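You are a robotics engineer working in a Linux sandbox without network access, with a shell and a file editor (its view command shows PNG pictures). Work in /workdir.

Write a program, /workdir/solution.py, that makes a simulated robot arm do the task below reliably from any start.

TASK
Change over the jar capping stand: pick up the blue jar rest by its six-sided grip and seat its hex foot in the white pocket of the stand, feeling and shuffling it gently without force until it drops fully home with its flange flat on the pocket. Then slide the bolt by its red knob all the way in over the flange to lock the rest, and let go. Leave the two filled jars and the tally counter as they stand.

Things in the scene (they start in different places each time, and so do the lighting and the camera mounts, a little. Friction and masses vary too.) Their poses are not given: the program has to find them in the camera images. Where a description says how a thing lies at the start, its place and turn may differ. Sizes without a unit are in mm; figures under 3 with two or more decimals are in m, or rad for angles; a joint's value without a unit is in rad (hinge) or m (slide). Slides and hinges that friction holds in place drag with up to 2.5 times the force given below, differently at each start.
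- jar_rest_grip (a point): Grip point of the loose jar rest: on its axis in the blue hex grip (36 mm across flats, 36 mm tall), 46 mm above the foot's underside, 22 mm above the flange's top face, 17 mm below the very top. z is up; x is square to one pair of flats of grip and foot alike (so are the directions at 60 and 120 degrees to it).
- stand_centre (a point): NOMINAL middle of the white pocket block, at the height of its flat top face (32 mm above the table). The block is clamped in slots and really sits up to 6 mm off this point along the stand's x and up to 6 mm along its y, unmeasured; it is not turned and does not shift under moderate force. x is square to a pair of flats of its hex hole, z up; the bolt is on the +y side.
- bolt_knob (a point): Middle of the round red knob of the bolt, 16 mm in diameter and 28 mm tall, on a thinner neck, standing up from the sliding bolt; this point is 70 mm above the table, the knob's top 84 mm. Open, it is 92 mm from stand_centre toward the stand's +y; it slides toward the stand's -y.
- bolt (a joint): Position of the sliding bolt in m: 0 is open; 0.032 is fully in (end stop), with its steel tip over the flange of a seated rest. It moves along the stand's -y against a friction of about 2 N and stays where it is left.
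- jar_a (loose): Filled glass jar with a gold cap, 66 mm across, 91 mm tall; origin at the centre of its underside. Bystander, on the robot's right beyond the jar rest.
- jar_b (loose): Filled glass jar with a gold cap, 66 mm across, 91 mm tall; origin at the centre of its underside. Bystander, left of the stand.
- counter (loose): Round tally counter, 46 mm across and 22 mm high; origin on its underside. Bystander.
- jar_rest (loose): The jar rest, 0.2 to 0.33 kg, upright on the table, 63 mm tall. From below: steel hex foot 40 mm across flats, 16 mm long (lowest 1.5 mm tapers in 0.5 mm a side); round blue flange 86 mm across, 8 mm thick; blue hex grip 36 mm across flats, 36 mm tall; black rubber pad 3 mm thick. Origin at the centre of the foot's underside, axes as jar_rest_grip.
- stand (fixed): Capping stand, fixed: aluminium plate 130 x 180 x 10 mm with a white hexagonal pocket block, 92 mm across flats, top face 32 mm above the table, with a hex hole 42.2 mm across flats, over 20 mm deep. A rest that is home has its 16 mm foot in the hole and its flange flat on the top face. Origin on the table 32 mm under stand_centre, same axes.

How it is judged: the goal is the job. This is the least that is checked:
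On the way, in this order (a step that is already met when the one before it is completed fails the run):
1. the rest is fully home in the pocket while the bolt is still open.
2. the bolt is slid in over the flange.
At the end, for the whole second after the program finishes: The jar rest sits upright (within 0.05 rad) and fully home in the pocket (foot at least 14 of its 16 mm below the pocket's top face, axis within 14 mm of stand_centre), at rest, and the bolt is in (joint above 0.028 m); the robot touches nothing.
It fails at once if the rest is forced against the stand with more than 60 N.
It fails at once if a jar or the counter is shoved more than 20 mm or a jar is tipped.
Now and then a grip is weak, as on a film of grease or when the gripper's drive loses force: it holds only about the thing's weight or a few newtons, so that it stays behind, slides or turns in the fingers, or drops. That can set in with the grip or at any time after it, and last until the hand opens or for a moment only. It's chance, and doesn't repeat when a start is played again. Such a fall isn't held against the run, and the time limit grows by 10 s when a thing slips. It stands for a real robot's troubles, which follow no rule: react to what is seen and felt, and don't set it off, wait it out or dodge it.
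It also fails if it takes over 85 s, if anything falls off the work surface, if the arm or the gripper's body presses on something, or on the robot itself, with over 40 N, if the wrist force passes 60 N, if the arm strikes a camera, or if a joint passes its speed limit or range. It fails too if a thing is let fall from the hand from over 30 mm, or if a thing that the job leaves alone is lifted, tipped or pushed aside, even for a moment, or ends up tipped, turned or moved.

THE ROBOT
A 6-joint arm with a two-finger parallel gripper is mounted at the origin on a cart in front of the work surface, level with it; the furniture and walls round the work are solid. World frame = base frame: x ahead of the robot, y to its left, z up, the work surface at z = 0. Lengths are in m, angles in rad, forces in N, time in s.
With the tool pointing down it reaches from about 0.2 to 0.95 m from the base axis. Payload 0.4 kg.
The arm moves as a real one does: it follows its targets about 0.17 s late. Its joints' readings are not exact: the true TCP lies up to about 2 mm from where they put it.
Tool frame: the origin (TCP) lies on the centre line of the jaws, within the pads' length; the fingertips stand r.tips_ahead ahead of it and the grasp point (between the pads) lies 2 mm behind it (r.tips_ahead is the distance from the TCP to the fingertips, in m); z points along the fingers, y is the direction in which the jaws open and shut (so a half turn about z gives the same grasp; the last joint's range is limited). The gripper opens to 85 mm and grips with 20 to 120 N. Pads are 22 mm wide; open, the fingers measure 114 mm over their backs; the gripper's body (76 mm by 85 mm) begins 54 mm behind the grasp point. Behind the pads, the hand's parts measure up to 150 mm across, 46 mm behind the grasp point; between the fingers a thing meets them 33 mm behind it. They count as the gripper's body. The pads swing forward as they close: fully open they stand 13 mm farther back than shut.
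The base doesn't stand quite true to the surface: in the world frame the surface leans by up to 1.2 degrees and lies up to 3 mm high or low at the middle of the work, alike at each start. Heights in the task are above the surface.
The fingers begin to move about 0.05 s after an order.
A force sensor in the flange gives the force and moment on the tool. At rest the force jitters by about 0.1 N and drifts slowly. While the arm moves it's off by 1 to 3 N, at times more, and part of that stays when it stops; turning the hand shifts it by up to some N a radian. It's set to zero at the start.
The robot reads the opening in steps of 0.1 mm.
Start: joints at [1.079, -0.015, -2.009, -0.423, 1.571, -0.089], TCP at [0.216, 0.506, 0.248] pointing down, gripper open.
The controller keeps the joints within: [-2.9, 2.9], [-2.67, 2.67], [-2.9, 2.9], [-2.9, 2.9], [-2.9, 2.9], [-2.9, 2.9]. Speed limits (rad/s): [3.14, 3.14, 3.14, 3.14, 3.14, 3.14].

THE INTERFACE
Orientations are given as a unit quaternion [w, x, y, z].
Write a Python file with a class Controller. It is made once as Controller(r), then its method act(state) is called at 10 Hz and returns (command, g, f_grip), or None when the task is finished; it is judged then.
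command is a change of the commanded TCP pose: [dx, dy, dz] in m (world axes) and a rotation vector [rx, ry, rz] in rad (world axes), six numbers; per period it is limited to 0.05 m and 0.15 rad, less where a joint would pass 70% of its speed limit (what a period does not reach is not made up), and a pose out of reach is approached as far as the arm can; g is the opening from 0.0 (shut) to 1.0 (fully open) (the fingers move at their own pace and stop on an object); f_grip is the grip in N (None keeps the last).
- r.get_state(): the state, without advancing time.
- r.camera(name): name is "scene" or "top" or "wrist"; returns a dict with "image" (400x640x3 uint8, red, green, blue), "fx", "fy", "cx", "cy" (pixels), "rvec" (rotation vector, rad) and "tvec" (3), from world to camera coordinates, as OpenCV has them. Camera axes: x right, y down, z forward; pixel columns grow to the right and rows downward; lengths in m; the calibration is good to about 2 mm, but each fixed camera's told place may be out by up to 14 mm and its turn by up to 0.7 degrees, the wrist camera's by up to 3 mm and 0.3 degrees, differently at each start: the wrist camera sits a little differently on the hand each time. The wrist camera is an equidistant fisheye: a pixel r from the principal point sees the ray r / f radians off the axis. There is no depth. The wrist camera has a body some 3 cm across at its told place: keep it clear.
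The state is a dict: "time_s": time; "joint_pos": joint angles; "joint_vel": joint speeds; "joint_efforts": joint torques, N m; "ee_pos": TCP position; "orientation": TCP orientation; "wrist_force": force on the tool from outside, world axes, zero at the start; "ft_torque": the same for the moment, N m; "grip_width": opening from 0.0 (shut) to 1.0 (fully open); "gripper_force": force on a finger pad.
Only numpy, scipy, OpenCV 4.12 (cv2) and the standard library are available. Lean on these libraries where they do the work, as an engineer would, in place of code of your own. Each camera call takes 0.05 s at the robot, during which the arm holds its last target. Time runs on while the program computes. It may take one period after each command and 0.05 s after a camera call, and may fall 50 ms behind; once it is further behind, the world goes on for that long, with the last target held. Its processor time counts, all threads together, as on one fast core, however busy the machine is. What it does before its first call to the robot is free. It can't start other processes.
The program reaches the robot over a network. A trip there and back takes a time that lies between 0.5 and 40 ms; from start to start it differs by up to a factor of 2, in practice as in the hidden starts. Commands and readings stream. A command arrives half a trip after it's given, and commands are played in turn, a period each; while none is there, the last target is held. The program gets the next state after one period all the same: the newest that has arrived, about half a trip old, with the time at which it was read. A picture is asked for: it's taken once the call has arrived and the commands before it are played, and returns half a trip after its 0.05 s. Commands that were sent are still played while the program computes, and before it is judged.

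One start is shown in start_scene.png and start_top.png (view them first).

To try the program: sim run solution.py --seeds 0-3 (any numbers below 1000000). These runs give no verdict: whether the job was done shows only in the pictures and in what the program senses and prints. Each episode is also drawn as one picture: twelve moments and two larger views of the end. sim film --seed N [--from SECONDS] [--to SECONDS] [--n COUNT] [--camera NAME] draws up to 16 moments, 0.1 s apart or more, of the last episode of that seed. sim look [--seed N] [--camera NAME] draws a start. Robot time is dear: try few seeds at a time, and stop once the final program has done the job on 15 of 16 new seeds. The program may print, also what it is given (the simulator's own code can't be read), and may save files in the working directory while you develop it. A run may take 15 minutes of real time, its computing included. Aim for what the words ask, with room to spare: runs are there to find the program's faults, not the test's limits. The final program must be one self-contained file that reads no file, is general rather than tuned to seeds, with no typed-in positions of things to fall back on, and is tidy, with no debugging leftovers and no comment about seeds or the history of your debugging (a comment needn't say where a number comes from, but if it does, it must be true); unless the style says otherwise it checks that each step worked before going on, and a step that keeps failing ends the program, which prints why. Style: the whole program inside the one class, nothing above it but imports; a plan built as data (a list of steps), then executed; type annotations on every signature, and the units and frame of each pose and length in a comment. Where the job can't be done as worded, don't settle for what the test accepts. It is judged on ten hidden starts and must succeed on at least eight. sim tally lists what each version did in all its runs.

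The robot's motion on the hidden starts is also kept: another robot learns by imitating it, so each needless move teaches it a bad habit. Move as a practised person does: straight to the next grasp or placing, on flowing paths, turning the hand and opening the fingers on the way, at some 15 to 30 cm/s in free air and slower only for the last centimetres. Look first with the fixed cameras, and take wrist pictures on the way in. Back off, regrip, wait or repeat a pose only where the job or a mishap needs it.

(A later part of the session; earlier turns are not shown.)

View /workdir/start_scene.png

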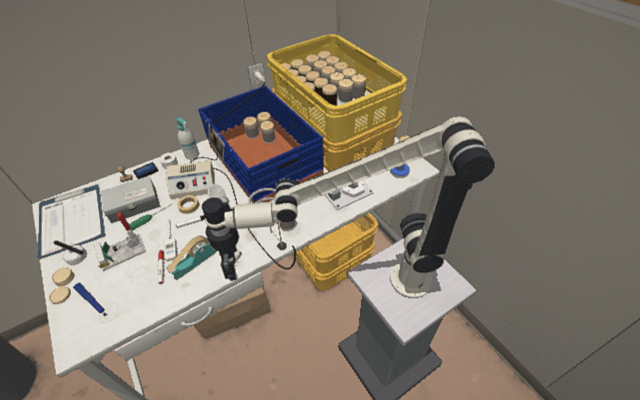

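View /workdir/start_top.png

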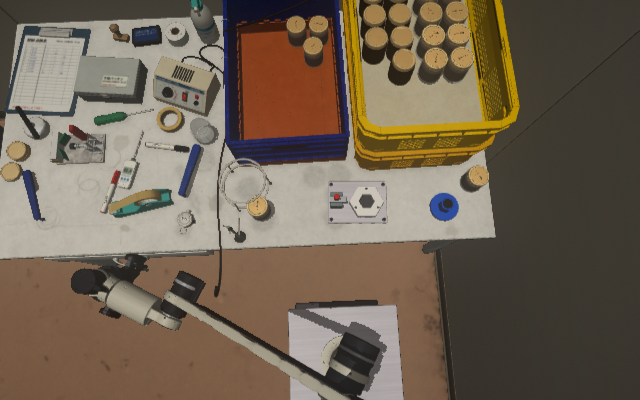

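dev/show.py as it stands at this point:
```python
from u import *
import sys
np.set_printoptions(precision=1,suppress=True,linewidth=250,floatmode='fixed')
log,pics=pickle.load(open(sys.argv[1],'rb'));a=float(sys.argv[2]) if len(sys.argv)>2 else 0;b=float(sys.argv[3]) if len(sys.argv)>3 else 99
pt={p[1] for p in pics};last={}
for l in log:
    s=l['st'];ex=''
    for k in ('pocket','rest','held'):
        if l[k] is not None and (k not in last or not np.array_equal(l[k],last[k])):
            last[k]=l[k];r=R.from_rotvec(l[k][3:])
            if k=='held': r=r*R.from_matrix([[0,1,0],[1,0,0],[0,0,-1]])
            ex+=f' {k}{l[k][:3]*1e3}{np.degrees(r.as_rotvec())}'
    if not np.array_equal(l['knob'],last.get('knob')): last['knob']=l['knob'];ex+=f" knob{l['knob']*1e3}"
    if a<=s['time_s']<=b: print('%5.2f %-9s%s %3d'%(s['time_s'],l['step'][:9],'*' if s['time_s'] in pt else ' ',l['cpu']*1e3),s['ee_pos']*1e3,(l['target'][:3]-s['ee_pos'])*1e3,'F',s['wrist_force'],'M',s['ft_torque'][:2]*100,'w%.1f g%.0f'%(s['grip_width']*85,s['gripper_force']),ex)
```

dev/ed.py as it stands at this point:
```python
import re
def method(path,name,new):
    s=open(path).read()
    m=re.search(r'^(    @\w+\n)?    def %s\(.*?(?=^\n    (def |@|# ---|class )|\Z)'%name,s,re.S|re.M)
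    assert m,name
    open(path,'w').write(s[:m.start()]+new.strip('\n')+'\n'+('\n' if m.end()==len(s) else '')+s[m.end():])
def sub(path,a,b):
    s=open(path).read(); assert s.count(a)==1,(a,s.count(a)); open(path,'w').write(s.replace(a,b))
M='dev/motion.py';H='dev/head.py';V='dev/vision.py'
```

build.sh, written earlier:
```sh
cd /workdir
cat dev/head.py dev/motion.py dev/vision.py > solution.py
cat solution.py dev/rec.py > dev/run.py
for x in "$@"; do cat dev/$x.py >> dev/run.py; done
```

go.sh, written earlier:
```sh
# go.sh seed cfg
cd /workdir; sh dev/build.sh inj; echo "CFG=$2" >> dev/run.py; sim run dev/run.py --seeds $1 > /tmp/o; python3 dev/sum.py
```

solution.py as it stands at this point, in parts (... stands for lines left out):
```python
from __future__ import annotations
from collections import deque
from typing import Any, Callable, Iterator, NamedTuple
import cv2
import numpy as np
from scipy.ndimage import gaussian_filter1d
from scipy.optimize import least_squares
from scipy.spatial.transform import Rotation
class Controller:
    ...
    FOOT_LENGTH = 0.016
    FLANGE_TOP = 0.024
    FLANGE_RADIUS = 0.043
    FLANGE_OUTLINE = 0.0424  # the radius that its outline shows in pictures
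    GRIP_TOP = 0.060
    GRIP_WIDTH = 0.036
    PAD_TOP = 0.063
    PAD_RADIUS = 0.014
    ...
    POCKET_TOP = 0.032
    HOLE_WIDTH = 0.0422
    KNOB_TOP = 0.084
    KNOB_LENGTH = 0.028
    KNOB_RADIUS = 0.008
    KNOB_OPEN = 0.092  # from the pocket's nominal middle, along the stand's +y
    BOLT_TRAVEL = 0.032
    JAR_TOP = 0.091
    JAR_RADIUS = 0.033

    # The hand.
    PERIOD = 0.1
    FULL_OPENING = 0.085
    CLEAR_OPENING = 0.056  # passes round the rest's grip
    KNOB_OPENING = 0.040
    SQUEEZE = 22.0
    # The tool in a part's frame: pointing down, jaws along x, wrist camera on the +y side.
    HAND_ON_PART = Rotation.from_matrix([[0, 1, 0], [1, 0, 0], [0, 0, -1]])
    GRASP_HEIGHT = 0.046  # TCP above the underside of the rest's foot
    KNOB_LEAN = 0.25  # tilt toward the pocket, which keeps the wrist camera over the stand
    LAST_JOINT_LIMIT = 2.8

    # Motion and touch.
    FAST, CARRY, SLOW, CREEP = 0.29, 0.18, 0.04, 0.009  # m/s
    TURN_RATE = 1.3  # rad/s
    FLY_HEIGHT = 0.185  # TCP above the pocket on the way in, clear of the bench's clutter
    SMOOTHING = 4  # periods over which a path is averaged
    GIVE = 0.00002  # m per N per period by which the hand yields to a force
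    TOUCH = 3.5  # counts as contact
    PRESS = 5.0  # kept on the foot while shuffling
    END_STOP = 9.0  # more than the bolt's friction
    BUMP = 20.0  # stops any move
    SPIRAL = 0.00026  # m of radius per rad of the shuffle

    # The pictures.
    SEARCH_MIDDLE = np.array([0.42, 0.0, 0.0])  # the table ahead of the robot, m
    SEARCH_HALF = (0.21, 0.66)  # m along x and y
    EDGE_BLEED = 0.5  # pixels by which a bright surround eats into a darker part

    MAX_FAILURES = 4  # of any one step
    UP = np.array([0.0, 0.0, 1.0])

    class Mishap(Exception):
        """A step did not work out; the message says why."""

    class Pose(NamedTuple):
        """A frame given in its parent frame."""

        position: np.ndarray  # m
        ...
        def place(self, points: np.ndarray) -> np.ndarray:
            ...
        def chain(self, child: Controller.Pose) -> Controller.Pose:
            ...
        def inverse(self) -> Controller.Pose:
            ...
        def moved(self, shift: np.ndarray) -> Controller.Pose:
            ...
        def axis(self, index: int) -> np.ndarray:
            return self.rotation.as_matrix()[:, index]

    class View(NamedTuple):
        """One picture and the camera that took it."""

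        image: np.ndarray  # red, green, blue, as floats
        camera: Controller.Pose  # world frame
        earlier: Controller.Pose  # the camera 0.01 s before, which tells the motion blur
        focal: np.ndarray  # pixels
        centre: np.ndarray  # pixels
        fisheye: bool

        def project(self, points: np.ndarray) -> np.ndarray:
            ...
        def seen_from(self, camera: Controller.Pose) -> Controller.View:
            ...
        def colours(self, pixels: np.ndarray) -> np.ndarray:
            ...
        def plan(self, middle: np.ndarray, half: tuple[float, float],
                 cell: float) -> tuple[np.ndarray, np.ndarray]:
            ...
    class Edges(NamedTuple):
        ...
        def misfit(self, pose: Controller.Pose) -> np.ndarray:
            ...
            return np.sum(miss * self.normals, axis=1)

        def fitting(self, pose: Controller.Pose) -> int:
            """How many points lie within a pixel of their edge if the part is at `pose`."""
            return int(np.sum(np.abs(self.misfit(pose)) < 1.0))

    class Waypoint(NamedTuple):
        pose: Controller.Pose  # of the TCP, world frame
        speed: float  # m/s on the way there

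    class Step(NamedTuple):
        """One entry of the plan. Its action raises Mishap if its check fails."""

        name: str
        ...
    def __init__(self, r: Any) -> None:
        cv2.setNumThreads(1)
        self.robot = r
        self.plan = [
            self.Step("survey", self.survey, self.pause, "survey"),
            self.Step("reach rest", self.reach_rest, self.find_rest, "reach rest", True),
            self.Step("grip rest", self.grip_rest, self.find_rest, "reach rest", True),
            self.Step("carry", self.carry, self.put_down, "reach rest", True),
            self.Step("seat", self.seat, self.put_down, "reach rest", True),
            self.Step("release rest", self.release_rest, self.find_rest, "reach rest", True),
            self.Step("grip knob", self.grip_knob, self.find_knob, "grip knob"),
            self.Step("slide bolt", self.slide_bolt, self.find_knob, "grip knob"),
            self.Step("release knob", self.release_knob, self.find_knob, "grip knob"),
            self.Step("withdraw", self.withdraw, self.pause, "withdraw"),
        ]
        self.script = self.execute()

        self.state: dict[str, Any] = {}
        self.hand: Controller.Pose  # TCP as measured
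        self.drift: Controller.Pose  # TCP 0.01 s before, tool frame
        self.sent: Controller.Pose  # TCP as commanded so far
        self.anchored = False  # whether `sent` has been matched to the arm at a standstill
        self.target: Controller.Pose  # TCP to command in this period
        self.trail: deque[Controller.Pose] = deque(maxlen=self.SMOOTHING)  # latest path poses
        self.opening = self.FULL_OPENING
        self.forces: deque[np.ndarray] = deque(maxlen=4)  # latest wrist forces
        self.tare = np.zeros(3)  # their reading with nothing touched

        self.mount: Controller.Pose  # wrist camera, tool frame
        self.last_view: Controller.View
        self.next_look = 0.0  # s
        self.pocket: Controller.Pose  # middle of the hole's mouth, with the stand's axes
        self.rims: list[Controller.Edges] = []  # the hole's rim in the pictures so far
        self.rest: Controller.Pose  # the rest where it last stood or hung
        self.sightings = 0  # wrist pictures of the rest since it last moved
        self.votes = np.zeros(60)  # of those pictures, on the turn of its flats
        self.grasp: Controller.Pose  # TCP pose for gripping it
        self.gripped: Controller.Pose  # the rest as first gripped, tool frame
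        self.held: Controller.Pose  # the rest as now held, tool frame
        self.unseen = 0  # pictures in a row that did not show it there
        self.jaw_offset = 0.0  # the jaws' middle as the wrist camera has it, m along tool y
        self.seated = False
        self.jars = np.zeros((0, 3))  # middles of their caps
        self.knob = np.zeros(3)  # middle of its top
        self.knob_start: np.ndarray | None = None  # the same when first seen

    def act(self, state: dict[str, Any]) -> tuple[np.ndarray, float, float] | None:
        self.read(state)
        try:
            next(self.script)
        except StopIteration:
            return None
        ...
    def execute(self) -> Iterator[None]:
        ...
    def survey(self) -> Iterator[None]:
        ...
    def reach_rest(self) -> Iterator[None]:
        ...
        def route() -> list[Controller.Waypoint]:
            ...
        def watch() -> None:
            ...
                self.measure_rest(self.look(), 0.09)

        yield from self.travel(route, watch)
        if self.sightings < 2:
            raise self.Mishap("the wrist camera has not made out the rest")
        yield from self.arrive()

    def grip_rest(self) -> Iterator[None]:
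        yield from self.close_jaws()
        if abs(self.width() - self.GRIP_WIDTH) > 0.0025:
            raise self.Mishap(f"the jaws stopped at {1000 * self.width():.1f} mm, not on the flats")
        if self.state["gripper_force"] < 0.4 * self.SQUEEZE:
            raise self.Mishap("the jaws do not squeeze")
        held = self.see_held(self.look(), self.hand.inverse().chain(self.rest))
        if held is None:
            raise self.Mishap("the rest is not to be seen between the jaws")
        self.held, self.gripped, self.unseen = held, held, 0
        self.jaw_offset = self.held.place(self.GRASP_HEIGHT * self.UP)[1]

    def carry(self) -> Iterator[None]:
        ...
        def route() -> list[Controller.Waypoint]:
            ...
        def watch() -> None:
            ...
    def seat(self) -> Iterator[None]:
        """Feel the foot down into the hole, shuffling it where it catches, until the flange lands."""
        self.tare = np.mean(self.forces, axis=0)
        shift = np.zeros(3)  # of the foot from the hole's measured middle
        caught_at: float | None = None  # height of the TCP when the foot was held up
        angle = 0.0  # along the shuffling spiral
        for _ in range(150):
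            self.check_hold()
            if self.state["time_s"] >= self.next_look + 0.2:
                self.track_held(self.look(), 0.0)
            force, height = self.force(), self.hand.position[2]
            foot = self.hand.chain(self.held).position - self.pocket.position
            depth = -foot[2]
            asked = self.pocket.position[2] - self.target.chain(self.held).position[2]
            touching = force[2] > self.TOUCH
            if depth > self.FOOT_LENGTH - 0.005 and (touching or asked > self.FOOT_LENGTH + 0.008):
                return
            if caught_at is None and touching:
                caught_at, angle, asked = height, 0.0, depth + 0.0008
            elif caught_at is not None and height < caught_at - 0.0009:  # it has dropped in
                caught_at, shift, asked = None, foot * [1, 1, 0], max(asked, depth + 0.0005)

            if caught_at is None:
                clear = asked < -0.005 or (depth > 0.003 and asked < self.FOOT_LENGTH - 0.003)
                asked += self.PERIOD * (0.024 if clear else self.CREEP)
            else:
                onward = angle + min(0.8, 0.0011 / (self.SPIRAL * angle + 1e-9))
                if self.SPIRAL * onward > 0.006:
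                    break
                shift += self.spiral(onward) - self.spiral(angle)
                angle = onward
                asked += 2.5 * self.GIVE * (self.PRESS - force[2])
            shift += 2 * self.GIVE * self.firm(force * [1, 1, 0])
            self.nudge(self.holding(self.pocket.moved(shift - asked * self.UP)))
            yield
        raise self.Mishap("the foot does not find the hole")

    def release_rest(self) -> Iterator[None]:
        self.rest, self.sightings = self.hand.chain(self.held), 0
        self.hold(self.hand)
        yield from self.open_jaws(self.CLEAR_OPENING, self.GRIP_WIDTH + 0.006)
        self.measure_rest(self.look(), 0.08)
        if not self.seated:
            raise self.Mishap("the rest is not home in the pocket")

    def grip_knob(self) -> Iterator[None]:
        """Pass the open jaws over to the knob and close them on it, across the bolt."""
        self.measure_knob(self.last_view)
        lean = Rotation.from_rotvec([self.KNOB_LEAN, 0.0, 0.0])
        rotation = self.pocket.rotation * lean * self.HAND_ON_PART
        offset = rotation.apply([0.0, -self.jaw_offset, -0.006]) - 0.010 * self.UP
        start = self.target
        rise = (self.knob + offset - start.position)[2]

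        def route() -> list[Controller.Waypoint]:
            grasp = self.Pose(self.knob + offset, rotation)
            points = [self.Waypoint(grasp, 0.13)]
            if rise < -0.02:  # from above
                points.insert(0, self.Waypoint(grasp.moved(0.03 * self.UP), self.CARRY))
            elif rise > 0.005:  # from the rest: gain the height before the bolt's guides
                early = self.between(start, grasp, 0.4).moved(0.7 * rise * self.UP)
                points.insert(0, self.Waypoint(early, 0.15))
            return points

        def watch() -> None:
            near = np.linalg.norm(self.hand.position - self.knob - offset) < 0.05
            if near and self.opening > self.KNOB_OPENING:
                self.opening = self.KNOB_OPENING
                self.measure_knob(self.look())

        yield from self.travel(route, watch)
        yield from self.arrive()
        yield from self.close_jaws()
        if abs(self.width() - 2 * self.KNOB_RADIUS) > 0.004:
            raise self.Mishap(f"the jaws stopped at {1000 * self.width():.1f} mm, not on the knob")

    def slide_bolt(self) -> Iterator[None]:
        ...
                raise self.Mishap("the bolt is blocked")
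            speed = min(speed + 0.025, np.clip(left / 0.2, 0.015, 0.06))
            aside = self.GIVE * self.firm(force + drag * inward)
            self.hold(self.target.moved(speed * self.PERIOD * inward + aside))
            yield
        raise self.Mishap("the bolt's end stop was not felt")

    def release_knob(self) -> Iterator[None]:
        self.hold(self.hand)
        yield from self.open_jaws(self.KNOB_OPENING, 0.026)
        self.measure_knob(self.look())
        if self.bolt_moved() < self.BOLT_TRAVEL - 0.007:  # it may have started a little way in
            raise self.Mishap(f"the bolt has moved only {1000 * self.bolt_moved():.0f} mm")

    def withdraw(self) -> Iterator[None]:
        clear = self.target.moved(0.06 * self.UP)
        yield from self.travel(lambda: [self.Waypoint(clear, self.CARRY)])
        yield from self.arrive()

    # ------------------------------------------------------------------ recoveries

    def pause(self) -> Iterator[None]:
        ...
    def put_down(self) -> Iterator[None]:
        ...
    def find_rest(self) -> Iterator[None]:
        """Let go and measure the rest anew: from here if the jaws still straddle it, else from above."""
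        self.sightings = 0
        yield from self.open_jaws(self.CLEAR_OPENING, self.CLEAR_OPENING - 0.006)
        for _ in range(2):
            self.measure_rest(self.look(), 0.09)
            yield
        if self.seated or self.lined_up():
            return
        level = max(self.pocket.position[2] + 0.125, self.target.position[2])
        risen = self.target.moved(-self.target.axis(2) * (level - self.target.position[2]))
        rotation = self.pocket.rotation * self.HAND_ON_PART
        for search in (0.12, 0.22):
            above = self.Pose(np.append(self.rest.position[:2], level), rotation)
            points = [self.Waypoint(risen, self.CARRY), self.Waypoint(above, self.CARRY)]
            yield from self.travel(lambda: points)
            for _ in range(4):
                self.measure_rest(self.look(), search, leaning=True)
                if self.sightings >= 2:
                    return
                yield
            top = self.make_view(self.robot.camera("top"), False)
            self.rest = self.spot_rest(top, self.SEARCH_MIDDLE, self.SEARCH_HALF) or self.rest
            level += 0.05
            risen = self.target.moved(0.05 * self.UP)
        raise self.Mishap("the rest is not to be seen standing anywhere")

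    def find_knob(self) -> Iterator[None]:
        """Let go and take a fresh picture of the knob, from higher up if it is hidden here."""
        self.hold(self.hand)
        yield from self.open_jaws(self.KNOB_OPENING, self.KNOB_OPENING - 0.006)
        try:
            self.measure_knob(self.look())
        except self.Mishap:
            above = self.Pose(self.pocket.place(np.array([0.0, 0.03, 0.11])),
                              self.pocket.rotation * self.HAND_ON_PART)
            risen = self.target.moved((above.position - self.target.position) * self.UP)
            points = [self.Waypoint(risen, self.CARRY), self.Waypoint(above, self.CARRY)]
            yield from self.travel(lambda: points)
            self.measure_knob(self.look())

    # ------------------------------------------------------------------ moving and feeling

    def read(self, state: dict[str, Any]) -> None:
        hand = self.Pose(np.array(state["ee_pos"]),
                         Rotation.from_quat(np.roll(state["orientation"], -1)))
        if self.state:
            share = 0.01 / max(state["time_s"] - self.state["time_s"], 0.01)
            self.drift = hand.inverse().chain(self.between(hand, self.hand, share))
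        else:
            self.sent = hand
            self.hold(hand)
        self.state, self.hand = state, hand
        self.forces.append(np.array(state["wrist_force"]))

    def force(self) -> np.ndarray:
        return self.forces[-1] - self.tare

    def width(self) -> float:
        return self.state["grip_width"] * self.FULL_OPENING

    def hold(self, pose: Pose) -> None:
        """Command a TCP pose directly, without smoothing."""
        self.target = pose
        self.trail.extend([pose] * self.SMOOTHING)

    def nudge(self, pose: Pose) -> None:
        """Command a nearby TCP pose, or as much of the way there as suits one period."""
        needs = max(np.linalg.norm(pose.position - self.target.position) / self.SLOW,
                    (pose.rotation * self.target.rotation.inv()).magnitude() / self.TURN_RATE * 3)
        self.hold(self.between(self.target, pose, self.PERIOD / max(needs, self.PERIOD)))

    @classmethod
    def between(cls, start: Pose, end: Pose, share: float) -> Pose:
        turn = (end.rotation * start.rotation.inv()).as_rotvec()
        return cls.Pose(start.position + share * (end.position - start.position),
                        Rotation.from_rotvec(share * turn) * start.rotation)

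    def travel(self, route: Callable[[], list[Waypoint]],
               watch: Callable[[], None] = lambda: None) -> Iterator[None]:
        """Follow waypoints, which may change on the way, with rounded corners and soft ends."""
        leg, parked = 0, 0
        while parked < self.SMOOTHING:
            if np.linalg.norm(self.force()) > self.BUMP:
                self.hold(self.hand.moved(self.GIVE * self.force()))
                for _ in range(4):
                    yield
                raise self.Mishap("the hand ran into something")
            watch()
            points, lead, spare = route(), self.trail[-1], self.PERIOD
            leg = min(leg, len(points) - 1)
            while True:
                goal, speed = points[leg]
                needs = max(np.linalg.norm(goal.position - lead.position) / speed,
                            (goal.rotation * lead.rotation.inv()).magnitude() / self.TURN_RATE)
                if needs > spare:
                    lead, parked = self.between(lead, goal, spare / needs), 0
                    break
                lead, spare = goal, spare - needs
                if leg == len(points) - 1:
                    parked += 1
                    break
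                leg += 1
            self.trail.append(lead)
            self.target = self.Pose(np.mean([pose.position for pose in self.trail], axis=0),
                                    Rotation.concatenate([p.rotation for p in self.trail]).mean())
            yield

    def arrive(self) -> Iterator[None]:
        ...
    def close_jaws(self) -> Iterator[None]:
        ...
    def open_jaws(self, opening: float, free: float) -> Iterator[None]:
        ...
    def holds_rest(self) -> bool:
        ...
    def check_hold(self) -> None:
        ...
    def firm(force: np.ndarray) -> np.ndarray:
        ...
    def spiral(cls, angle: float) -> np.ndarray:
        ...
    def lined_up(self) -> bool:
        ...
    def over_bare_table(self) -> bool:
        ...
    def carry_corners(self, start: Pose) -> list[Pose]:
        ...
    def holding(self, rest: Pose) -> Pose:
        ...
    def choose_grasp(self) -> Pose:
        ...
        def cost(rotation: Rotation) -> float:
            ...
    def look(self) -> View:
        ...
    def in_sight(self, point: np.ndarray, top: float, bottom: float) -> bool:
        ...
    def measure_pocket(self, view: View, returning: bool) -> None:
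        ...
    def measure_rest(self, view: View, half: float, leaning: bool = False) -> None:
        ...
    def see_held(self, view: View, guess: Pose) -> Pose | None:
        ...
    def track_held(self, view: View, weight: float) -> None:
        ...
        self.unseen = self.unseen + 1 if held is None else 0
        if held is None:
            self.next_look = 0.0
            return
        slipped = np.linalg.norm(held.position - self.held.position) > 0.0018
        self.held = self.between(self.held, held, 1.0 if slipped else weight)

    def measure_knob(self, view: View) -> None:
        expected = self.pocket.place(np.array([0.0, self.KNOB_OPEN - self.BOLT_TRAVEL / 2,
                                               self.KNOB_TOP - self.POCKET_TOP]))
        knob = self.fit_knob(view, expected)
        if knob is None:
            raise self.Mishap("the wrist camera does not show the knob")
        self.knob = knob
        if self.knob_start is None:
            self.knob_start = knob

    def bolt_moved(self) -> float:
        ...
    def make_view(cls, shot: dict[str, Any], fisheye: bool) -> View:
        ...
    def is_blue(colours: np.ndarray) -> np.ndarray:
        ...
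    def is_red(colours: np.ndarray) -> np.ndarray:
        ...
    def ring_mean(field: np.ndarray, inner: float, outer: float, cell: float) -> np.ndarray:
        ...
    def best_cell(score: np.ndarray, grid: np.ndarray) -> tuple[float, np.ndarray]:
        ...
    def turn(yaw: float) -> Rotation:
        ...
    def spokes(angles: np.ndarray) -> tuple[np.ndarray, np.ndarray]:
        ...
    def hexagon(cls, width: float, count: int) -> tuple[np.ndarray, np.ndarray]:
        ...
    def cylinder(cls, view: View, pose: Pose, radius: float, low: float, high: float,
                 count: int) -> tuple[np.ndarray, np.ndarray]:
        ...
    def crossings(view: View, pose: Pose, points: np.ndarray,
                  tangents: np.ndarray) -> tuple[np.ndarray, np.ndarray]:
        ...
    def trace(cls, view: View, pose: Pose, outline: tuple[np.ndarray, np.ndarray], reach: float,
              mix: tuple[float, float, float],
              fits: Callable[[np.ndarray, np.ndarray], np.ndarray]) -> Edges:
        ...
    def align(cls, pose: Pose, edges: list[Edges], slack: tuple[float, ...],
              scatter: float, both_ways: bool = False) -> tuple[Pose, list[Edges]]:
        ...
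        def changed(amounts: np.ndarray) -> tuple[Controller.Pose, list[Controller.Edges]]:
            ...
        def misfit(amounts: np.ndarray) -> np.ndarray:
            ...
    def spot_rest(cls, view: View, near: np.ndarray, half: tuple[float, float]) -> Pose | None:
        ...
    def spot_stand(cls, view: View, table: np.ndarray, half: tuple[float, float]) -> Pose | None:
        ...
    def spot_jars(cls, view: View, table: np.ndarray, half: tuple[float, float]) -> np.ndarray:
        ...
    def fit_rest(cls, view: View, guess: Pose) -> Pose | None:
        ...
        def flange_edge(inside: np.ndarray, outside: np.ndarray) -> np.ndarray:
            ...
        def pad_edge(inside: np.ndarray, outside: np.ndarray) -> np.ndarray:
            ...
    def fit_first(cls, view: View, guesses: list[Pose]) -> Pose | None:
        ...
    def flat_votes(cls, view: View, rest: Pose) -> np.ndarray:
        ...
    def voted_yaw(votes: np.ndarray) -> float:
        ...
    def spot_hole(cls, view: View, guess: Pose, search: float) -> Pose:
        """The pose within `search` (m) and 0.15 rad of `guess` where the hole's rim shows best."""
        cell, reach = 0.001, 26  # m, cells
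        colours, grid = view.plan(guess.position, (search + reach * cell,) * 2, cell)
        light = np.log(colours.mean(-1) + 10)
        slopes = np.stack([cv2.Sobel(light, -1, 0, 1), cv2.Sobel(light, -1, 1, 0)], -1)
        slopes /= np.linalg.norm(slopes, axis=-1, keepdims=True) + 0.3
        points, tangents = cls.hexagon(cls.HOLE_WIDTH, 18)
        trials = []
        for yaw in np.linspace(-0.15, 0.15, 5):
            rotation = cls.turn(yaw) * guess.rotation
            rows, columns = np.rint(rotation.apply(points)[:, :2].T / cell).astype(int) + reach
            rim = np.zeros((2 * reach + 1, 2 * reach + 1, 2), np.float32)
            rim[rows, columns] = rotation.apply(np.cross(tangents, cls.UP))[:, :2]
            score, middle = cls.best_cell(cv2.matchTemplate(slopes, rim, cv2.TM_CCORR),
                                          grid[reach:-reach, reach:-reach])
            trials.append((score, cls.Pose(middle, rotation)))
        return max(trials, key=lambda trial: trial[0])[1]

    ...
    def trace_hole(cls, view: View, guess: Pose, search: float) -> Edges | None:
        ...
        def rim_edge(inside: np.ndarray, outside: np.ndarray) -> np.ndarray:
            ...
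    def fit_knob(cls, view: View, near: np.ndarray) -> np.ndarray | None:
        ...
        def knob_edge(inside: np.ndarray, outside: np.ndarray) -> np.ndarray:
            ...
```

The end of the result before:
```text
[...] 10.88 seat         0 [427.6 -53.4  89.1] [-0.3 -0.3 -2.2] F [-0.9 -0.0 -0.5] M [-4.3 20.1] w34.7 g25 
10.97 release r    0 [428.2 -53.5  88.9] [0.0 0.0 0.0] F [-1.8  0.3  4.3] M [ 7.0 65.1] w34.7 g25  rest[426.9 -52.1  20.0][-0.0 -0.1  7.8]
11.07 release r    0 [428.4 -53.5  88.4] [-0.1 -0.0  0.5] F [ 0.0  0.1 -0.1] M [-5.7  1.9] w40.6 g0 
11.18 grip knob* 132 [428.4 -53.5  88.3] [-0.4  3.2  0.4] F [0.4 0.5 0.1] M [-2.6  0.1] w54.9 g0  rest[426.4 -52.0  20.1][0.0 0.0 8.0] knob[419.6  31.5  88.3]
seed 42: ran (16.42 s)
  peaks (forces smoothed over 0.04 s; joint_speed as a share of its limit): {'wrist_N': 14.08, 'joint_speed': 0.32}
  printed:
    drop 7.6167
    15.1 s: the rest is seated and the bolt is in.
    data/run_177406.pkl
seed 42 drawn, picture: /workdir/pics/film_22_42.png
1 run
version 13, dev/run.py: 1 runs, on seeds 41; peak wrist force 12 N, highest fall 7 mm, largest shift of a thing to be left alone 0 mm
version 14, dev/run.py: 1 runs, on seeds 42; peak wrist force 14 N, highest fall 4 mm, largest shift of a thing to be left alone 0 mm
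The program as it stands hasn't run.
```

```bash
cd /workdir && sh dev/go.sh 43 "dict(drop=0.105,n=8,w=0.045)"; cat /tmp/o | grep picture
```

```text
seed 43: ran (23.31 s, 0.14 s of it while the program computed)
   {'wrist_N': 16.44, 'joint_speed': 0.4}
  printed:
    drop 6.925
    7.5 s, carry: the rest is no longer to be seen between the jaws
    22.0 s: the rest is seated and the bolt is in.
    data/run_183030.pkl survey 0.0 F0 | reach rest 0.1 F4 | grip rest 5.0 F8 | carry 5.3 F5 | R:carry 7.5 F2 | reach rest 10.2 F2 | grip rest 12.2 F10 | carry 12.5 F5 | seat 14.8 F10 | release rest 17.9 F11 | grip knob 18.1 F4 | slide bolt 19.8 F17 | release knob 20.9 F17 | withdraw 21.1 F2
    w 35.4 rest in pocket [ -1.3   1.8 -15.6] yaw 1 rims 7 sightings 5 knob moved 29.4 cpu 892
1 run
seed 43 drawn, picture: /workdir/pics/film_23_43.png
```

```bash
cd /workdir && python3 dev/show.py data/run_183030.pkl 6.8 18.2
```

View /workdir/pics/film_23_43.png

```text
 6.83 carry        0 [ 419.7 -117.3   95.5] [ 9.4 37.7  1.0] F [-2.2 -0.5 -1.8] M [ 0.2 -5.0] w35.4 g23 
 6.92 carry    * 144 [ 422.4 -105.5   95.8] [11.6 43.2  0.7] F [-2.7 -0.0 -1.9] M [ 1.7 -6.1] w35.4 g23  pocket[449.1 -10.4  36.1][ 0.0  0.0 12.9] held[-1.1 -0.1 47.9][-0.0 -0.0 -0.0]
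 7.08 carry        1 [427.7 -82.3  95.9] [11.2 37.4  0.5] F [-0.3  0.2  0.2] M [-2.1 -3.9] w41.3 g0 
 7.17 carry    * 113 [431.5 -70.9  97.2] [11.7 41.4 -1.5] F [-1.4  1.4 -0.6] M [ 0.1 -3.5] w45.0 g0  pocket[449.0 -10.4  35.4][ 0.0  0.0 13.1]
 7.33 carry    *  27 [437.6 -48.4  97.6] [ 8.7 30.0 -3.7] F [-1.8  0.4 -0.5] M [-3.5 -4.3] w45.0 g0 
 7.47 R:carry  *  22 [441.8 -33.2  96.1] [ 0.0  0.0 -0.9] F [-1.2  0.4 -0.4] M [-0.6 -3.3] w45.0 g0 
 7.62 R:carry  *  19 [444.6 -22.3  94.4] [ -2.8 -10.9  -0.1] F [-1.6  2.0 -0.2] M [10.0 -5.3] w45.0 g0 
 7.78 R:carry  *  17 [444.4 -29.8  95.0] [-2.6 -3.4 -1.6] F [-2.0  0.3  0.1] M [-0.7 -4.6] w45.0 g0 
 7.93 R:carry  *  21 [442.9 -33.7  94.3] [-1.1  0.5 -1.8] F [-1.2  0.3 -0.4] M [-1.6 -4.8] w45.0 g0 
 8.08 R:carry  *  23 [442.3 -33.8  93.8] [-0.5  0.6 -2.2] F [-1.8  0.4  0.1] M [-1.9 -4.6] w45.0 g0 
 8.23 R:carry  *  20 [442.3 -33.6  93.6] [-0.5  0.4 -2.9] F [-1.5  0.7  0.3] M [-2.5 -5.8] w39.1 g0 
 8.38 R:carry      0 [442.0 -33.5  92.2] [0.0 0.0 0.0] F [-2.4  0.9  0.2] M [-2.6 -5.9] w16.8 g0  rest[442.6 -34.6  35.4][ 0.0  0.0 28.0]
 8.48 R:carry      0 [441.8 -33.4  91.4] [ 0.2 -0.1  0.8] F [-1.9  1.3 -0.1] M [-4.5 -4.4] w15.2 g0 
 8.58 R:carry      0 [441.8 -33.4  91.4] [ 0.2 -0.1  0.9] F [-2.0  1.0  0.1] M [-3.9 -4.7] w30.0 g0 
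 8.68 R:carry      0 [441.8 -33.4  91.4] [ 0.2 -0.1  0.9] F [-2.2  1.2  0.5] M [-4.8 -5.8] w45.0 g0 
 8.78 R:carry  *  15 [441.8 -33.4  91.4] [ 0.2 -0.1  0.8] F [-2.0  1.1  0.4] M [-4.8 -6.4] w55.9 g0 
 8.93 R:carry  *  18 [441.8 -33.4  91.4] [ 0.1 -0.1  0.8] F [-1.8  1.0  0.2] M [-4.1 -5.6] w55.9 g0 
 9.09 R:carry      0 [441.8 -33.4  91.4] [ 0.1 -0.1  5.3] F [-1.6  1.1  0.4] M [-4.2 -5.2] w55.9 g0 
 9.19 R:carry      1 [441.7 -33.4  91.7] [ 0.2 -0.1 14.0] F [-1.2  1.1  0.3] M [-3.3 -6.2] w55.9 g0 
 9.29 R:carry      2 [440.6 -33.2  93.6] [ 1.3 -0.4 25.6] F [-1.3  0.2 -0.1] M [-1.3 -4.3] w55.9 g0 
 9.39 R:carry      1 [439.9 -33.0  99.7] [ 2.1 -0.8 36.6] F [-1.4  0.6 -0.3] M [-1.5 -3.9] w55.9 g0 
 9.49 R:carry      0 [440.4 -33.1 110.7] [ 1.8 -1.0 38.1] F [-1.1  1.4 -1.4] M [-1.6 -3.3] w55.9 g0 
 9.59 R:carry      0 [441.0 -33.2 124.8] [ 1.4 -1.2 32.0] F [-1.2 -0.0 -1.7] M [ 0.9 -2.9] w55.9 g0 
 9.69 R:carry      0 [441.5 -33.4 138.4] [ 1.1 -1.3 21.9] F [-0.9  0.1  0.9] M [-2.5 -4.4] w55.9 g0 
 9.79 R:carry  * 892 [441.7 -33.6 148.8] [ 0.9 -1.1 11.6] F [-1.7  1.0  0.1] M [-1.1 -1.9] w55.9 g0 
10.08 R:carry  * 178 [442.1 -34.1 158.9] [ 0.5 -0.6  1.4] F [-1.5  0.8 -0.5] M [-1.7 -4.6] w55.9 g0  rest[427.3 -87.0  14.5][ 33.4 -13.6  14.5]
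10.23 reach res*  67 [442.2 -34.3 159.5] [-1.1 -5.6 -1.2] F [-1.4  0.6 -0.3] M [-0.9 -4.3] w55.9 g0  rest[427.3 -87.1  14.4][ 33.4 -13.5  14.5]
10.38 reach res    0 [442.4 -34.4 159.7] [ -4.1 -16.0  -5.6] F [-1.8  0.7 -0.0] M [-0.8 -3.8] w55.9 g0 
10.48 reach res    2 [443.1 -36.2 160.1] [ -9.1 -29.8 -12.1] F [-1.4 -0.2 -0.3] M [-0.9 -7.6] w55.9 g0 
10.58 reach res*  63 [441.5 -44.3 157.9] [-13.2 -42.6 -18.3] F [0.3 1.4 0.8] M [-0.4 -2.5] w55.9 g0  rest[427.3 -87.3  14.0][ 33.5 -14.0  15.5]
10.73 reach res    0 [436.8 -63.4 152.1] [-14.2 -44.4 -20.8] F [-1.2 -0.4  0.4] M [-14.3  -0.3] w55.9 g0 
10.83 reach res    0 [433.5 -77.5 146.4] [-16.3 -50.0 -23.5] F [-1.5  1.7  0.4] M [-12.5  -3.4] w55.9 g0 
10.93 reach res*  93 [427.9 -95.9 138.0] [-14.2 -44.2 -23.9] F [-1.4  0.9  1.2] M [-22.2  -0.9] w55.9 g0  rest[427.1 -87.3  16.0][ 33.7 -13.9  15.5]
11.08 reach res    2 [ 418.9 -120.7  125.5] [ -6.8 -25.2 -20.4] F [-0.4  1.6  0.7] M [-30.6   3.9] w55.9 g0 
11.18 reach res    0 [ 415.5 -133.2  118.8] [ -3.2 -11.4 -23.0] F [-0.6  0.6  0.7] M [-41.4   9.0] w55.9 g0 
11.28 reach res*  53 [ 413.3 -141.4  110.8] [  1.0   3.7 -24.4] F [-2.5 -0.3  1.9] M [-45.3   9.0] w55.9 g0  rest[427.7 -87.7  16.6][ 33.7 -13.7  14.5]
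11.44 reach res    2 [ 412.0 -144.3   98.8] [  4.1  12.9 -21.0] F [-2.5  1.7  1.5] M [-46.1  13.0] w55.9 g0 
11.54 reach res    0 [ 414.9 -142.8   93.0] [  2.8  17.0 -23.0] F [-1.5  0.3  1.8] M [-41.9   6.6] w55.9 g0 
11.64 reach res    0 [ 416.4 -137.5   84.6] [  2.8  16.7 -21.5] F [-0.5  0.6  1.7] M [-42.4   9.3] w55.9 g0 
11.74 reach res    0 [ 418.0 -131.8   76.5] [  2.1  14.4 -18.2] F [-2.8  1.4  1.5] M [-43.6   8.9] w55.9 g0 
11.84 reach res    1 [ 419.4 -126.5   69.1] [  1.2  11.4 -13.9] F [-2.3  2.0  0.5] M [-45.7   9.6] w55.9 g0 
11.94 reach res    0 [ 420.5 -122.2   63.3] [ 0.4  8.1 -9.6] F [-2.1  1.3 -0.3] M [-44.2   9.3] w55.9 g0 
12.04 reach res    0 [ 420.9 -118.6   58.6] [-0.0  4.5 -4.9] F [-1.7  1.7  0.9] M [-43.6   9.8] w55.9 g0 
12.14 reach res    0 [ 421.0 -116.1   55.6] [-0.1  2.1 -2.0] F [-1.0  1.2  1.2] M [-45.0   9.8] w55.9 g0 
12.24 grip rest    0 [ 421.1 -115.0   54.3] [-0.1  0.9 -0.6] F [-1.5  1.0  1.9] M [-45.7   9.0] w55.9 g0 
12.34 grip rest    0 [ 421.1 -114.5   53.8] [-0.3 -0.2  0.7] F [-1.2  1.4  1.8] M [-45.5   9.1] w50.1 g0 
12.44 grip rest    0 [ 421.1 -114.2   53.7] [-0.3 -0.4  0.8] F [-5.6  2.7 10.4] M [12.5 55.6] w35.6 g19 
12.54 carry    *  60 [ 421.2 -114.3   53.8] [-0.4 -0.4  3.5] F [-1.7  0.9  3.1] M [-34.0   7.2] w35.4 g26  held[-0.1 -0.1 45.7][-0.0 -0.0  1.0]
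12.69 carry        0 [ 420.9 -114.1   53.7] [-0.1 -0.5  9.0] F [-0.5 -0.3  1.8] M [-52.6 -10.6] w35.4 g23 
12.79 carry        3 [ 419.9 -113.6   54.6] [ 1.0 -0.9 16.4] F [-1.4  1.1 -1.4] M [-69.3  14.4] w35.4 g23 
12.89 carry        2 [ 418.9 -113.0   57.8] [ 2.1 -1.5 24.2] F [-1.3  1.1 -2.4] M [-79.7  19.8] w35.4 g23 
12.99 carry    * 216 [ 418.3 -112.6   64.1] [ 2.6 -1.7 28.9] F [-0.4  1.6 -3.3] M [-77.8  22.1] w35.4 g23  pocket[449.6 -11.0  35.1][ 0.0  0.0 13.2] held[-3.5 -0.1 46.5][-0.0 -2.9 -0.0]
13.14 carry        1 [ 420.0 -113.6   77.5] [ 1.3  1.2 24.7] F [-1.4  1.5 -1.4] M [-79.3  17.3] w35.4 g23 
13.24 carry        1 [ 420.0 -113.5   86.0] [ 2.4  5.5 23.1] F [-1.6  2.5 -2.7] M [-78.4  18.1] w35.4 g23 
13.34 carry    *  72 [ 420.5 -112.8   95.2] [ 3.6 11.6 18.5] F [-1.6  1.9 -1.7] M [-82.3  19.6] w35.4 g23  held[-3.6 -0.1 46.5][-0.0 -3.0 -0.0]
13.49 carry        0 [ 421.7 -109.1  105.6] [ 4.8 16.9 10.4] F [-1.8  0.9 -1.8] M [-84.5  17.3] w35.4 g23 
13.59 carry        1 [ 424.0 -105.0  111.1] [ 5.0 22.5  6.6] F [-2.0  1.0 -1.3] M [-71.2   9.9] w35.4 g23 
13.69 carry    *  59 [426.3 -97.8 114.5] [ 5.7 26.2  2.9] F [-1.3  0.0 -1.7] M [-59.6  10.8] w35.4 g23  held[-3.6 -0.1 46.4][-0.0 -3.0 -0.0]
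13.84 carry        2 [429.6 -84.4 117.3] [ 5.9 25.3 -2.6] F [-0.1 -0.3 -2.3] M [-62.0  13.1] w35.4 g23 
13.94 carry        0 [431.8 -77.2 117.7] [ 7.6 32.2 -7.8] F [-1.0  0.6 -2.8] M [-23.7  -5.7] w35.4 g23 
14.04 carry    *  59 [435.4 -65.8 117.6] [  8.2  35.4 -14.6] F [-0.5 -0.1 -3.1] M [-19.1  -5.0] w35.4 g23  held[-3.5 -0.1 46.4][-0.0 -3.0  0.3]
14.20 carry        0 [440.2 -46.6 113.2] [  6.5  27.0 -16.6] F [-2.6  2.5 -2.3] M [-3.7 -8.1] w35.4 g23 
14.30 carry        0 [442.8 -37.6 108.3] [  5.8  24.8 -17.2] F [-2.0 -1.3 -3.4] M [-4.1 -6.4] w35.4 g23 
14.40 carry    *  53 [445.8 -26.6 102.4] [  3.6  16.6 -14.8] F [-2.0 -0.3 -2.2] M [-4.5 -5.8] w35.4 g23  held[-3.4 -0.0 46.4][-0.0 -2.9  0.5]
14.55 carry        0 [448.9 -14.3  94.5] [ 0.5  4.3 -9.0] F [-1.0  1.3 -2.7] M [-4.2 -5.4] w35.4 g23 
14.65 carry        0 [449.6 -12.3  90.6] [-0.2  2.3 -6.0] F [-1.2  0.6 -2.5] M [-9.5 -4.3] w35.4 g23 
14.75 seat         0 [449.6 -10.7  87.5] [-0.2  0.7 -3.8] F [-1.7  0.5 -3.1] M [-9.5 -4.3] w35.4 g23 
14.85 seat         0 [449.5 -10.2  85.5] [-0.2  0.2 -2.7] F [-1.1  1.0 -2.5] M [-7.3 -3.7] w35.4 g23 
14.95 seat     *  64 [449.5 -10.5  84.2] [-0.1  0.4 -2.3] F [-2.3  0.7 -2.3] M [-6.5 -6.8] w35.4 g23 
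15.10 seat         0 [449.4 -11.2  82.9] [-0.0  1.2 -1.9] F [-2.0  0.9 -2.3] M [-2.5 -7.1] w35.4 g23 
15.20 seat         0 [449.4 -10.9  82.1] [-0.0  0.9 -2.0] F [-1.8  0.5 -2.2] M [-8.1 -5.4] w35.4 g23 
15.30 seat         1 [449.9 -10.7  81.7] [-0.3  0.9 -0.9] F [-2.4  0.7  1.2] M [-14.8   8.6] w35.4 g23 
15.40 seat         1 [450.4 -10.5  81.6] [-1.0  1.2 -0.7] F [-3.4 -0.1  4.4] M [-20.2  24.3] w35.4 g24 
15.50 seat     *  59 [450.4 -10.4  81.6] [-1.6  1.1 -0.5] F [-3.4 -1.0  4.5] M [-40.1  23.1] w35.4 g24 
15.65 seat         0 [450.5 -10.0  81.7] [-2.0 -0.1 -0.5] F [-1.8 -1.2  3.1] M [-42.7 -13.0] w35.4 g23 
15.75 seat         0 [450.5  -9.8  81.6] [-1.8 -1.6 -0.4] F [-1.0 -1.1  3.7] M [-42.5 -31.3] w35.4 g24 
15.85 seat         0 [450.4  -9.8  81.6] [-0.9 -2.4 -0.2] F [-1.0 -1.2  5.2] M [-44.4 -46.8] w35.4 g24 
15.95 seat         0 [450.3  -9.9  81.6] [ 0.2 -1.8 -0.1] F [0.0 0.2 5.5] M [-21.1 -62.1] w35.4 g24 
16.05 seat     *  54 [450.2 -10.0  81.5] [0.7 0.1 0.2] F [-0.3  0.6  6.5] M [ -9.8 -56.2] w35.4 g24 
16.20 seat         0 [450.3 -10.0  81.5] [0.4 2.0 0.4] F [-0.0  0.7  6.6] M [-11.6 -56.9] w35.4 g24 
16.30 seat         2 [450.3  -9.9  81.6] [-0.5  3.0  0.5] F [ 0.3 -1.1  6.0] M [-30.9 -60.3] w35.4 g24 
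16.40 seat         0 [450.1  -9.1  81.4] [-1.4  2.4  0.9] F [-1.1 -2.2  6.5] M [-52.2 -34.0] w35.4 g24 
16.50 seat         0 [450.0  -8.3  81.5] [-2.3  0.7  1.0] F [-0.9 -2.7  5.2] M [-62.1 -37.4] w35.4 g24 
16.60 seat     *  67 [449.2  -8.0  81.4] [-2.1 -1.3  1.0] F [ 0.5 -3.3  0.4] M [-70.4 -11.8] w35.4 g23 
16.75 seat         1 [447.3  -8.0  80.6] [ 0.0 -0.2 -1.4] F [ 5.1 -4.5 -4.3] M [-113.3 -138.5] w35.4 g23 
16.85 seat         0 [447.2  -8.1  80.8] [ 0.3 -0.2 -2.5] F [ 4.0 -3.1 -1.8] M [ -77.2 -113.7] w35.4 g23 
16.95 seat         1 [447.3  -8.2  80.4] [ 0.4 -0.2 -3.0] F [ 2.3 -3.5 -0.6] M [-74.8 -72.3] w35.4 g23 
17.05 seat         0 [447.2  -8.3  79.2] [ 0.5 -0.3 -2.7] F [ 2.8 -4.9 -1.3] M [-96.3 -89.2] w35.4 g23 
17.15 seat     *  61 [447.3  -8.3  78.1] [ 0.6 -0.4 -4.0] F [ 3.5 -4.7 -1.2] M [-94.6 -87.1] w35.4 g23 
17.31 seat         0 [447.4  -8.3  76.7] [ 0.6 -0.6 -5.0] F [ 2.8 -4.5 -1.8] M [-91.5 -81.5] w35.4 g23 
17.41 seat         0 [447.5  -8.3  75.1] [ 0.6 -0.7 -5.8] F [ 1.8 -4.1 -1.3] M [-84.3 -80.2] w35.4 g23 
17.51 seat         0 [447.5  -8.4  72.9] [ 0.7 -0.8 -6.0] F [ 1.8 -4.0 -0.5] M [-84.7 -78.2] w35.4 g23 
17.61 seat         2 [447.5  -8.4  70.4] [ 0.7 -0.8 -4.4] F [ 0.6 -2.0 -2.2] M [-76.1 -70.2] w35.4 g23 
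17.71 seat     *  50 [447.6  -8.5  68.0] [ 0.7 -0.8 -2.9] F [ 0.7 -2.2 -2.5] M [-68.4 -64.6] w35.4 g23 
17.86 release r    0 [447.7  -8.6  66.1] [0.0 0.0 0.0] F [-4.7 -0.9  7.9] M [-41.1 100.4] w35.4 g24  rest[447.9  -9.6  19.6][ 0.0  0.1 13.2]
17.96 release r    0 [447.6  -7.6  65.3] [ 0.1 -1.0  0.8] F [-1.5  1.1  0.3] M [-2.6 -3.5] w41.3 g0 
18.06 grip knob* 101 [447.3  -7.3  64.9] [-0.3  1.9  2.9] F [-1.1 -0.1  0.1] M [-4.4 -4.3] w55.2 g0  rest[448.0  -9.6  19.5][ 0.0  0.0 14.0] knob[426.6  79.4  87.1]
```

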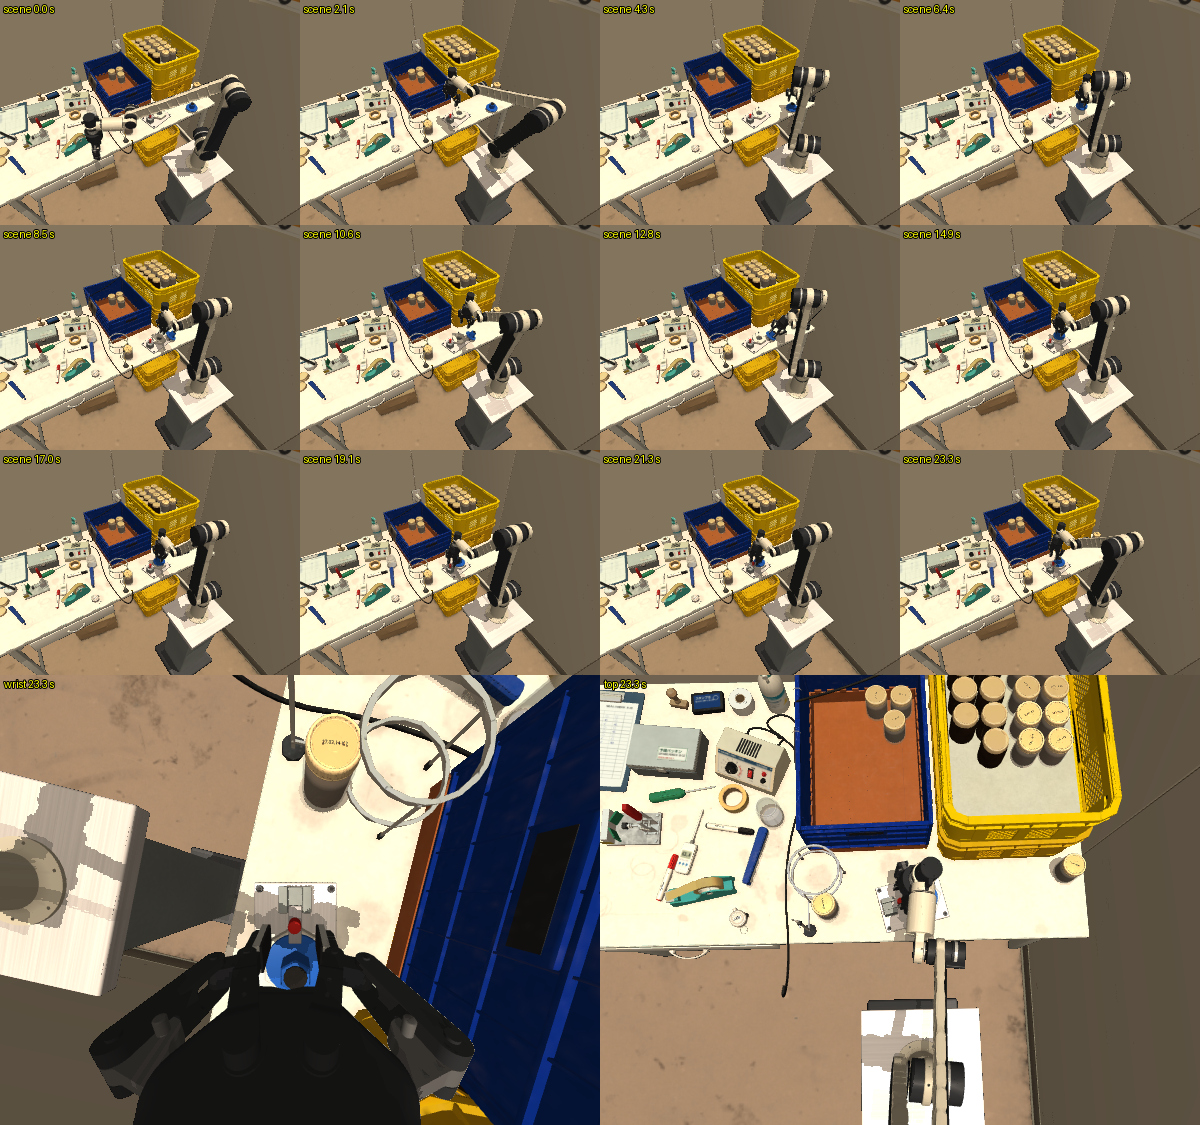

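```bash
cd /workdir && cat > dev/e10.py <<'E'
from ed import *
import os; os.chdir('/workdir')
def anyf(a,b):
    for p in (H,M,V):
        if a in open(p).read(): return sub(p,a,b)
    raise SystemExit('missing '+a)
s=open(H).read()
a=s.index('    # The hand.\n'); b=s.index('    class Mishap')
s=s[:a]+'''    # The hand.
    PERIOD = 0.1  # s
    FULL_OPENING = 0.085  # m between the pads
    CLEAR_OPENING = 0.056  # m, passes round the rest's grip
    KNOB_OPENING = 0.040  # m, passes round the knob
    SQUEEZE = 22.0  # N
    # The tool in a part's frame: pointing down, jaws along x, wrist camera on the +y side.
    HAND_ON_PART = Rotation.from_matrix([[0, 1, 0], [1, 0, 0], [0, 0, -1]])
    GRASP_HEIGHT = 0.046  # m, TCP along z of the rest's frame
    KNOB_LEAN = 0.25  # rad about the stand's x, which keeps the wrist camera over the stand
    LAST_JOINT_LIMIT = 2.8  # rad

    # Motion and touch.
    FAST, CARRY, SLOW, CREEP = 0.29, 0.18, 0.04, 0.009  # m/s
    TURN_RATE = 1.3  # rad/s
    FLY_HEIGHT = 0.185  # m, TCP above the pocket on the way in, clear of the bench's clutter
    SMOOTHING = 4  # periods over which a path is averaged
    GIVE = 0.00002  # m per N per period by which the hand yields to a force
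    TOUCH = 3.5  # N, counts as contact
    PRESS = 5.0  # N, kept on the foot while shuffling
    END_STOP = 9.0  # N, more than the bolt's friction
    BUMP = 20.0  # N, stops a move
    SPIRAL = 0.00026  # m of radius per rad of the shuffle

    # The pictures.
    SEARCH_MIDDLE = np.array([0.42, 0.0, 0.0])  # m, world frame: the table ahead of the robot
    SEARCH_HALF = (0.21, 0.66)  # m either way along world x and y
    EDGE_BLEED = 0.5  # pixels by which a bright surround eats into a darker part

    MAX_FAILURES = 4  # of any one step
    UP = np.array([0.0, 0.0, 1.0])

'''+s[b:]
a=s.index('        self.state: dict[str, Any] = {}'); b=s.index('    def act(')
s=s[:a]+'''        self.state: dict[str, Any] = {}
        self.hand: Controller.Pose  # TCP as measured; m, world frame
        self.drift: Controller.Pose  # TCP 0.01 s before; m, tool frame
        self.sent: Controller.Pose  # TCP as commanded so far; m, world frame
        self.anchored = False  # whether `sent` has been matched to the arm at a standstill
        self.target: Controller.Pose  # TCP to command in this period; m, world frame
        self.trail: deque[Controller.Pose] = deque(maxlen=self.SMOOTHING)  # path; m, world frame
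        self.opening = self.FULL_OPENING  # m
        self.forces: deque[np.ndarray] = deque(maxlen=4)  # latest wrist forces; N, world axes
        self.tare = np.zeros(3)  # their reading with nothing touched

        self.mount: Controller.Pose  # wrist camera; m, tool frame
        self.last_view: Controller.View
        self.next_look = 0.0  # s
        self.pocket: Controller.Pose  # middle of the hole's mouth, stand's axes; m, world frame
        self.rims: list[Controller.Edges] = []  # the hole's rim in the pictures so far
        self.rest: Controller.Pose  # the rest where it last stood or hung; m, world frame
        self.sightings = 0  # wrist pictures of the rest since it last moved
        self.votes = np.zeros(60)  # of those pictures, on the turn of its flats
        self.grasp: Controller.Pose  # TCP for gripping it; m, world frame
        self.gripped: Controller.Pose  # the rest as first gripped; m, tool frame
        self.held: Controller.Pose  # the rest as now held; m, tool frame
        self.unseen = 0  # pictures in a row that did not show it there
        self.jaw_offset = 0.0  # the jaws' middle as the wrist camera has it; m along tool y
        self.seated = False
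        self.jars = np.zeros((0, 3))  # middles of their caps; m, world frame
        self.knob = np.zeros(3)  # middle of its top; m, world frame
        self.knob_start: np.ndarray | None = None  # the same when first seen

'''+s[b:]
open(H,'w').write(s)
anyf('camera: Controller.Pose  # world frame','camera: Controller.Pose  # m, world frame')
anyf('# of the TCP, world frame','# of the TCP; m, world frame')
anyf('''    def travel(self, route: Callable[[], list[Waypoint]],
               watch: Callable[[], None] = lambda: None) -> Iterator[None]:
        """Follow waypoints, which may change on the way, with rounded corners and soft ends."""
''','''    def travel(self, route: list[Waypoint] | Callable[[], list[Waypoint]],
               watch: Callable[[], None] | None = None) -> Iterator[None]:
        """Follow waypoints with rounded corners and soft ends.

        `watch` is called each period, and a callable `route` is then asked for its waypoints anew.
        """
''')
anyf('''            watch()
            points, lead, spare = route(), self.trail[-1], self.PERIOD
            leg = min(leg, len(points) - 1)
''','''            if watch:
                watch()
            points = route() if callable(route) else route
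            leg, lead, spare = min(leg, len(points) - 1), self.trail[-1], self.PERIOD
''')
anyf('self.travel(lambda: [self.Waypoint(clear, self.CARRY)])','self.travel([self.Waypoint(clear, self.CARRY)])')
s=open(M).read()
s=s.replace('''            points = [self.Waypoint(risen, self.CARRY), self.Waypoint(above, self.CARRY)]
            yield from self.travel(lambda: points)
''','''            yield from self.travel([self.Waypoint(pose, self.CARRY) for pose in (risen, above)])
''')
open(M,'w').write(s)
anyf('''        trials = []
''','''        scores, poses = [], []
''')
anyf('''            trials.append((score, cls.Pose(middle, rotation)))
        return max(trials, key=lambda trial: trial[0])[1]
''','''            scores.append(score)
            poses.append(cls.Pose(middle, rotation))
        return poses[np.argmax(scores)]
''')
anyf('shift = np.zeros(3)  # of the foot from the hole\'s measured middle','shift = np.zeros(3)  # of the foot from the hole\'s measured middle; m, world axes')
anyf('# height of the TCP when the foot was held up','# m, world z of the TCP when the foot was held up')
anyf('# along the shuffling spiral\n','# rad along the shuffling spiral\n')
anyf('''            depth = -foot[2]
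            asked = self.pocket.position[2] - self.target.chain(self.held).position[2]
''','''            depth = -foot[2]  # m below the pocket's top, and `asked` is the same as commanded
            asked = self.pocket.position[2] - self.target.chain(self.held).position[2]
''')
anyf('''        offset = rotation.apply([0.0, -self.jaw_offset, -0.006]) - 0.010 * self.UP
''','''        # The TCP from the middle of the knob's top; m, world axes.
        offset = rotation.apply([0.0, -self.jaw_offset, -0.006]) - 0.010 * self.UP
''')
anyf('''    def grip_rest(self) -> Iterator[None]:
''','''    def grip_rest(self) -> Iterator[None]:
        """Close on the flats and measure how the rest sits between the jaws."""
''')
anyf('''    def release_rest(self) -> Iterator[None]:
''','''    def release_rest(self) -> Iterator[None]:
        """Let go and check that the rest stands level and home."""
''')
anyf('''    def release_knob(self) -> Iterator[None]:
''','''    def release_knob(self) -> Iterator[None]:
        """Let go and check that the knob has gone the bolt's full way."""
''')
anyf('''    def withdraw(self) -> Iterator[None]:
''','''    def withdraw(self) -> Iterator[None]:
        """Lift the hand clear of the knob and the rest."""
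''')
anyf('''    def read(self, state: dict[str, Any]) -> None:
''','''    def read(self, state: dict[str, Any]) -> None:
        """Take in the period's state."""
''')
anyf('''    def force(self) -> np.ndarray:
''','''    def force(self) -> np.ndarray:
        """Contact force on the hand; N, world axes."""
''')
anyf('''    def width(self) -> float:
''','''    def width(self) -> float:
        """Gap between the pads, m."""
''')
anyf('''    def between(cls, start: Pose, end: Pose, share: float) -> Pose:
''','''    def between(cls, start: Pose, end: Pose, share: float) -> Pose:
        """The pose a share of the way from one to another of the same parent frame."""
''')
anyf('''    def measure_knob(self, view: View) -> None:
''','''    def measure_knob(self, view: View) -> None:
        """Update the knob's place, sought round the middle of the bolt's travel."""
''')
E
cd dev && python3 e10.py && cd .. && sh dev/build.sh && python3 - <<'E'
import ast,re
s=open('solution.py').read(); t=ast.parse(s)
print([type(n).__name__ for n in t.body])
for n in ast.walk(t):
    if isinstance(n,ast.Lambda): print('lambda',n.lineno)
    if isinstance(n,ast.FunctionDef):
        if n.returns is None or any(a.annotation is None and a.arg not in('self','cls') for a in n.args.args): print('unannot',n.name)
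        if len(re.findall(r'\b%s\b'%n.name,s))<2: print('unused',n.name)
for m in set(re.findall(r'\b[A-Z][A-Z_]{2,}\b',s)):
    if len(re.findall(r'\b%s\b'%m,s))<2: print('once',m)
for i,l in enumerate(s.split('\n'),1):
    if len(l)>100: print(i,len(l),l)
print(re.findall(r'(?i).*(seed|debug|todo).*',s))
E
python3 -m pyflakes solution.py 2>&1 | head
```

```text
solution.py: No such file or directory
Traceback (most recent call last):
  File "/workdir/dev/e10.py", line 42, in <module>
    a=s.index('        self.state: dict[str, Any] = {}'); b=s.index('    def act(')
ValueError: substring not found
```

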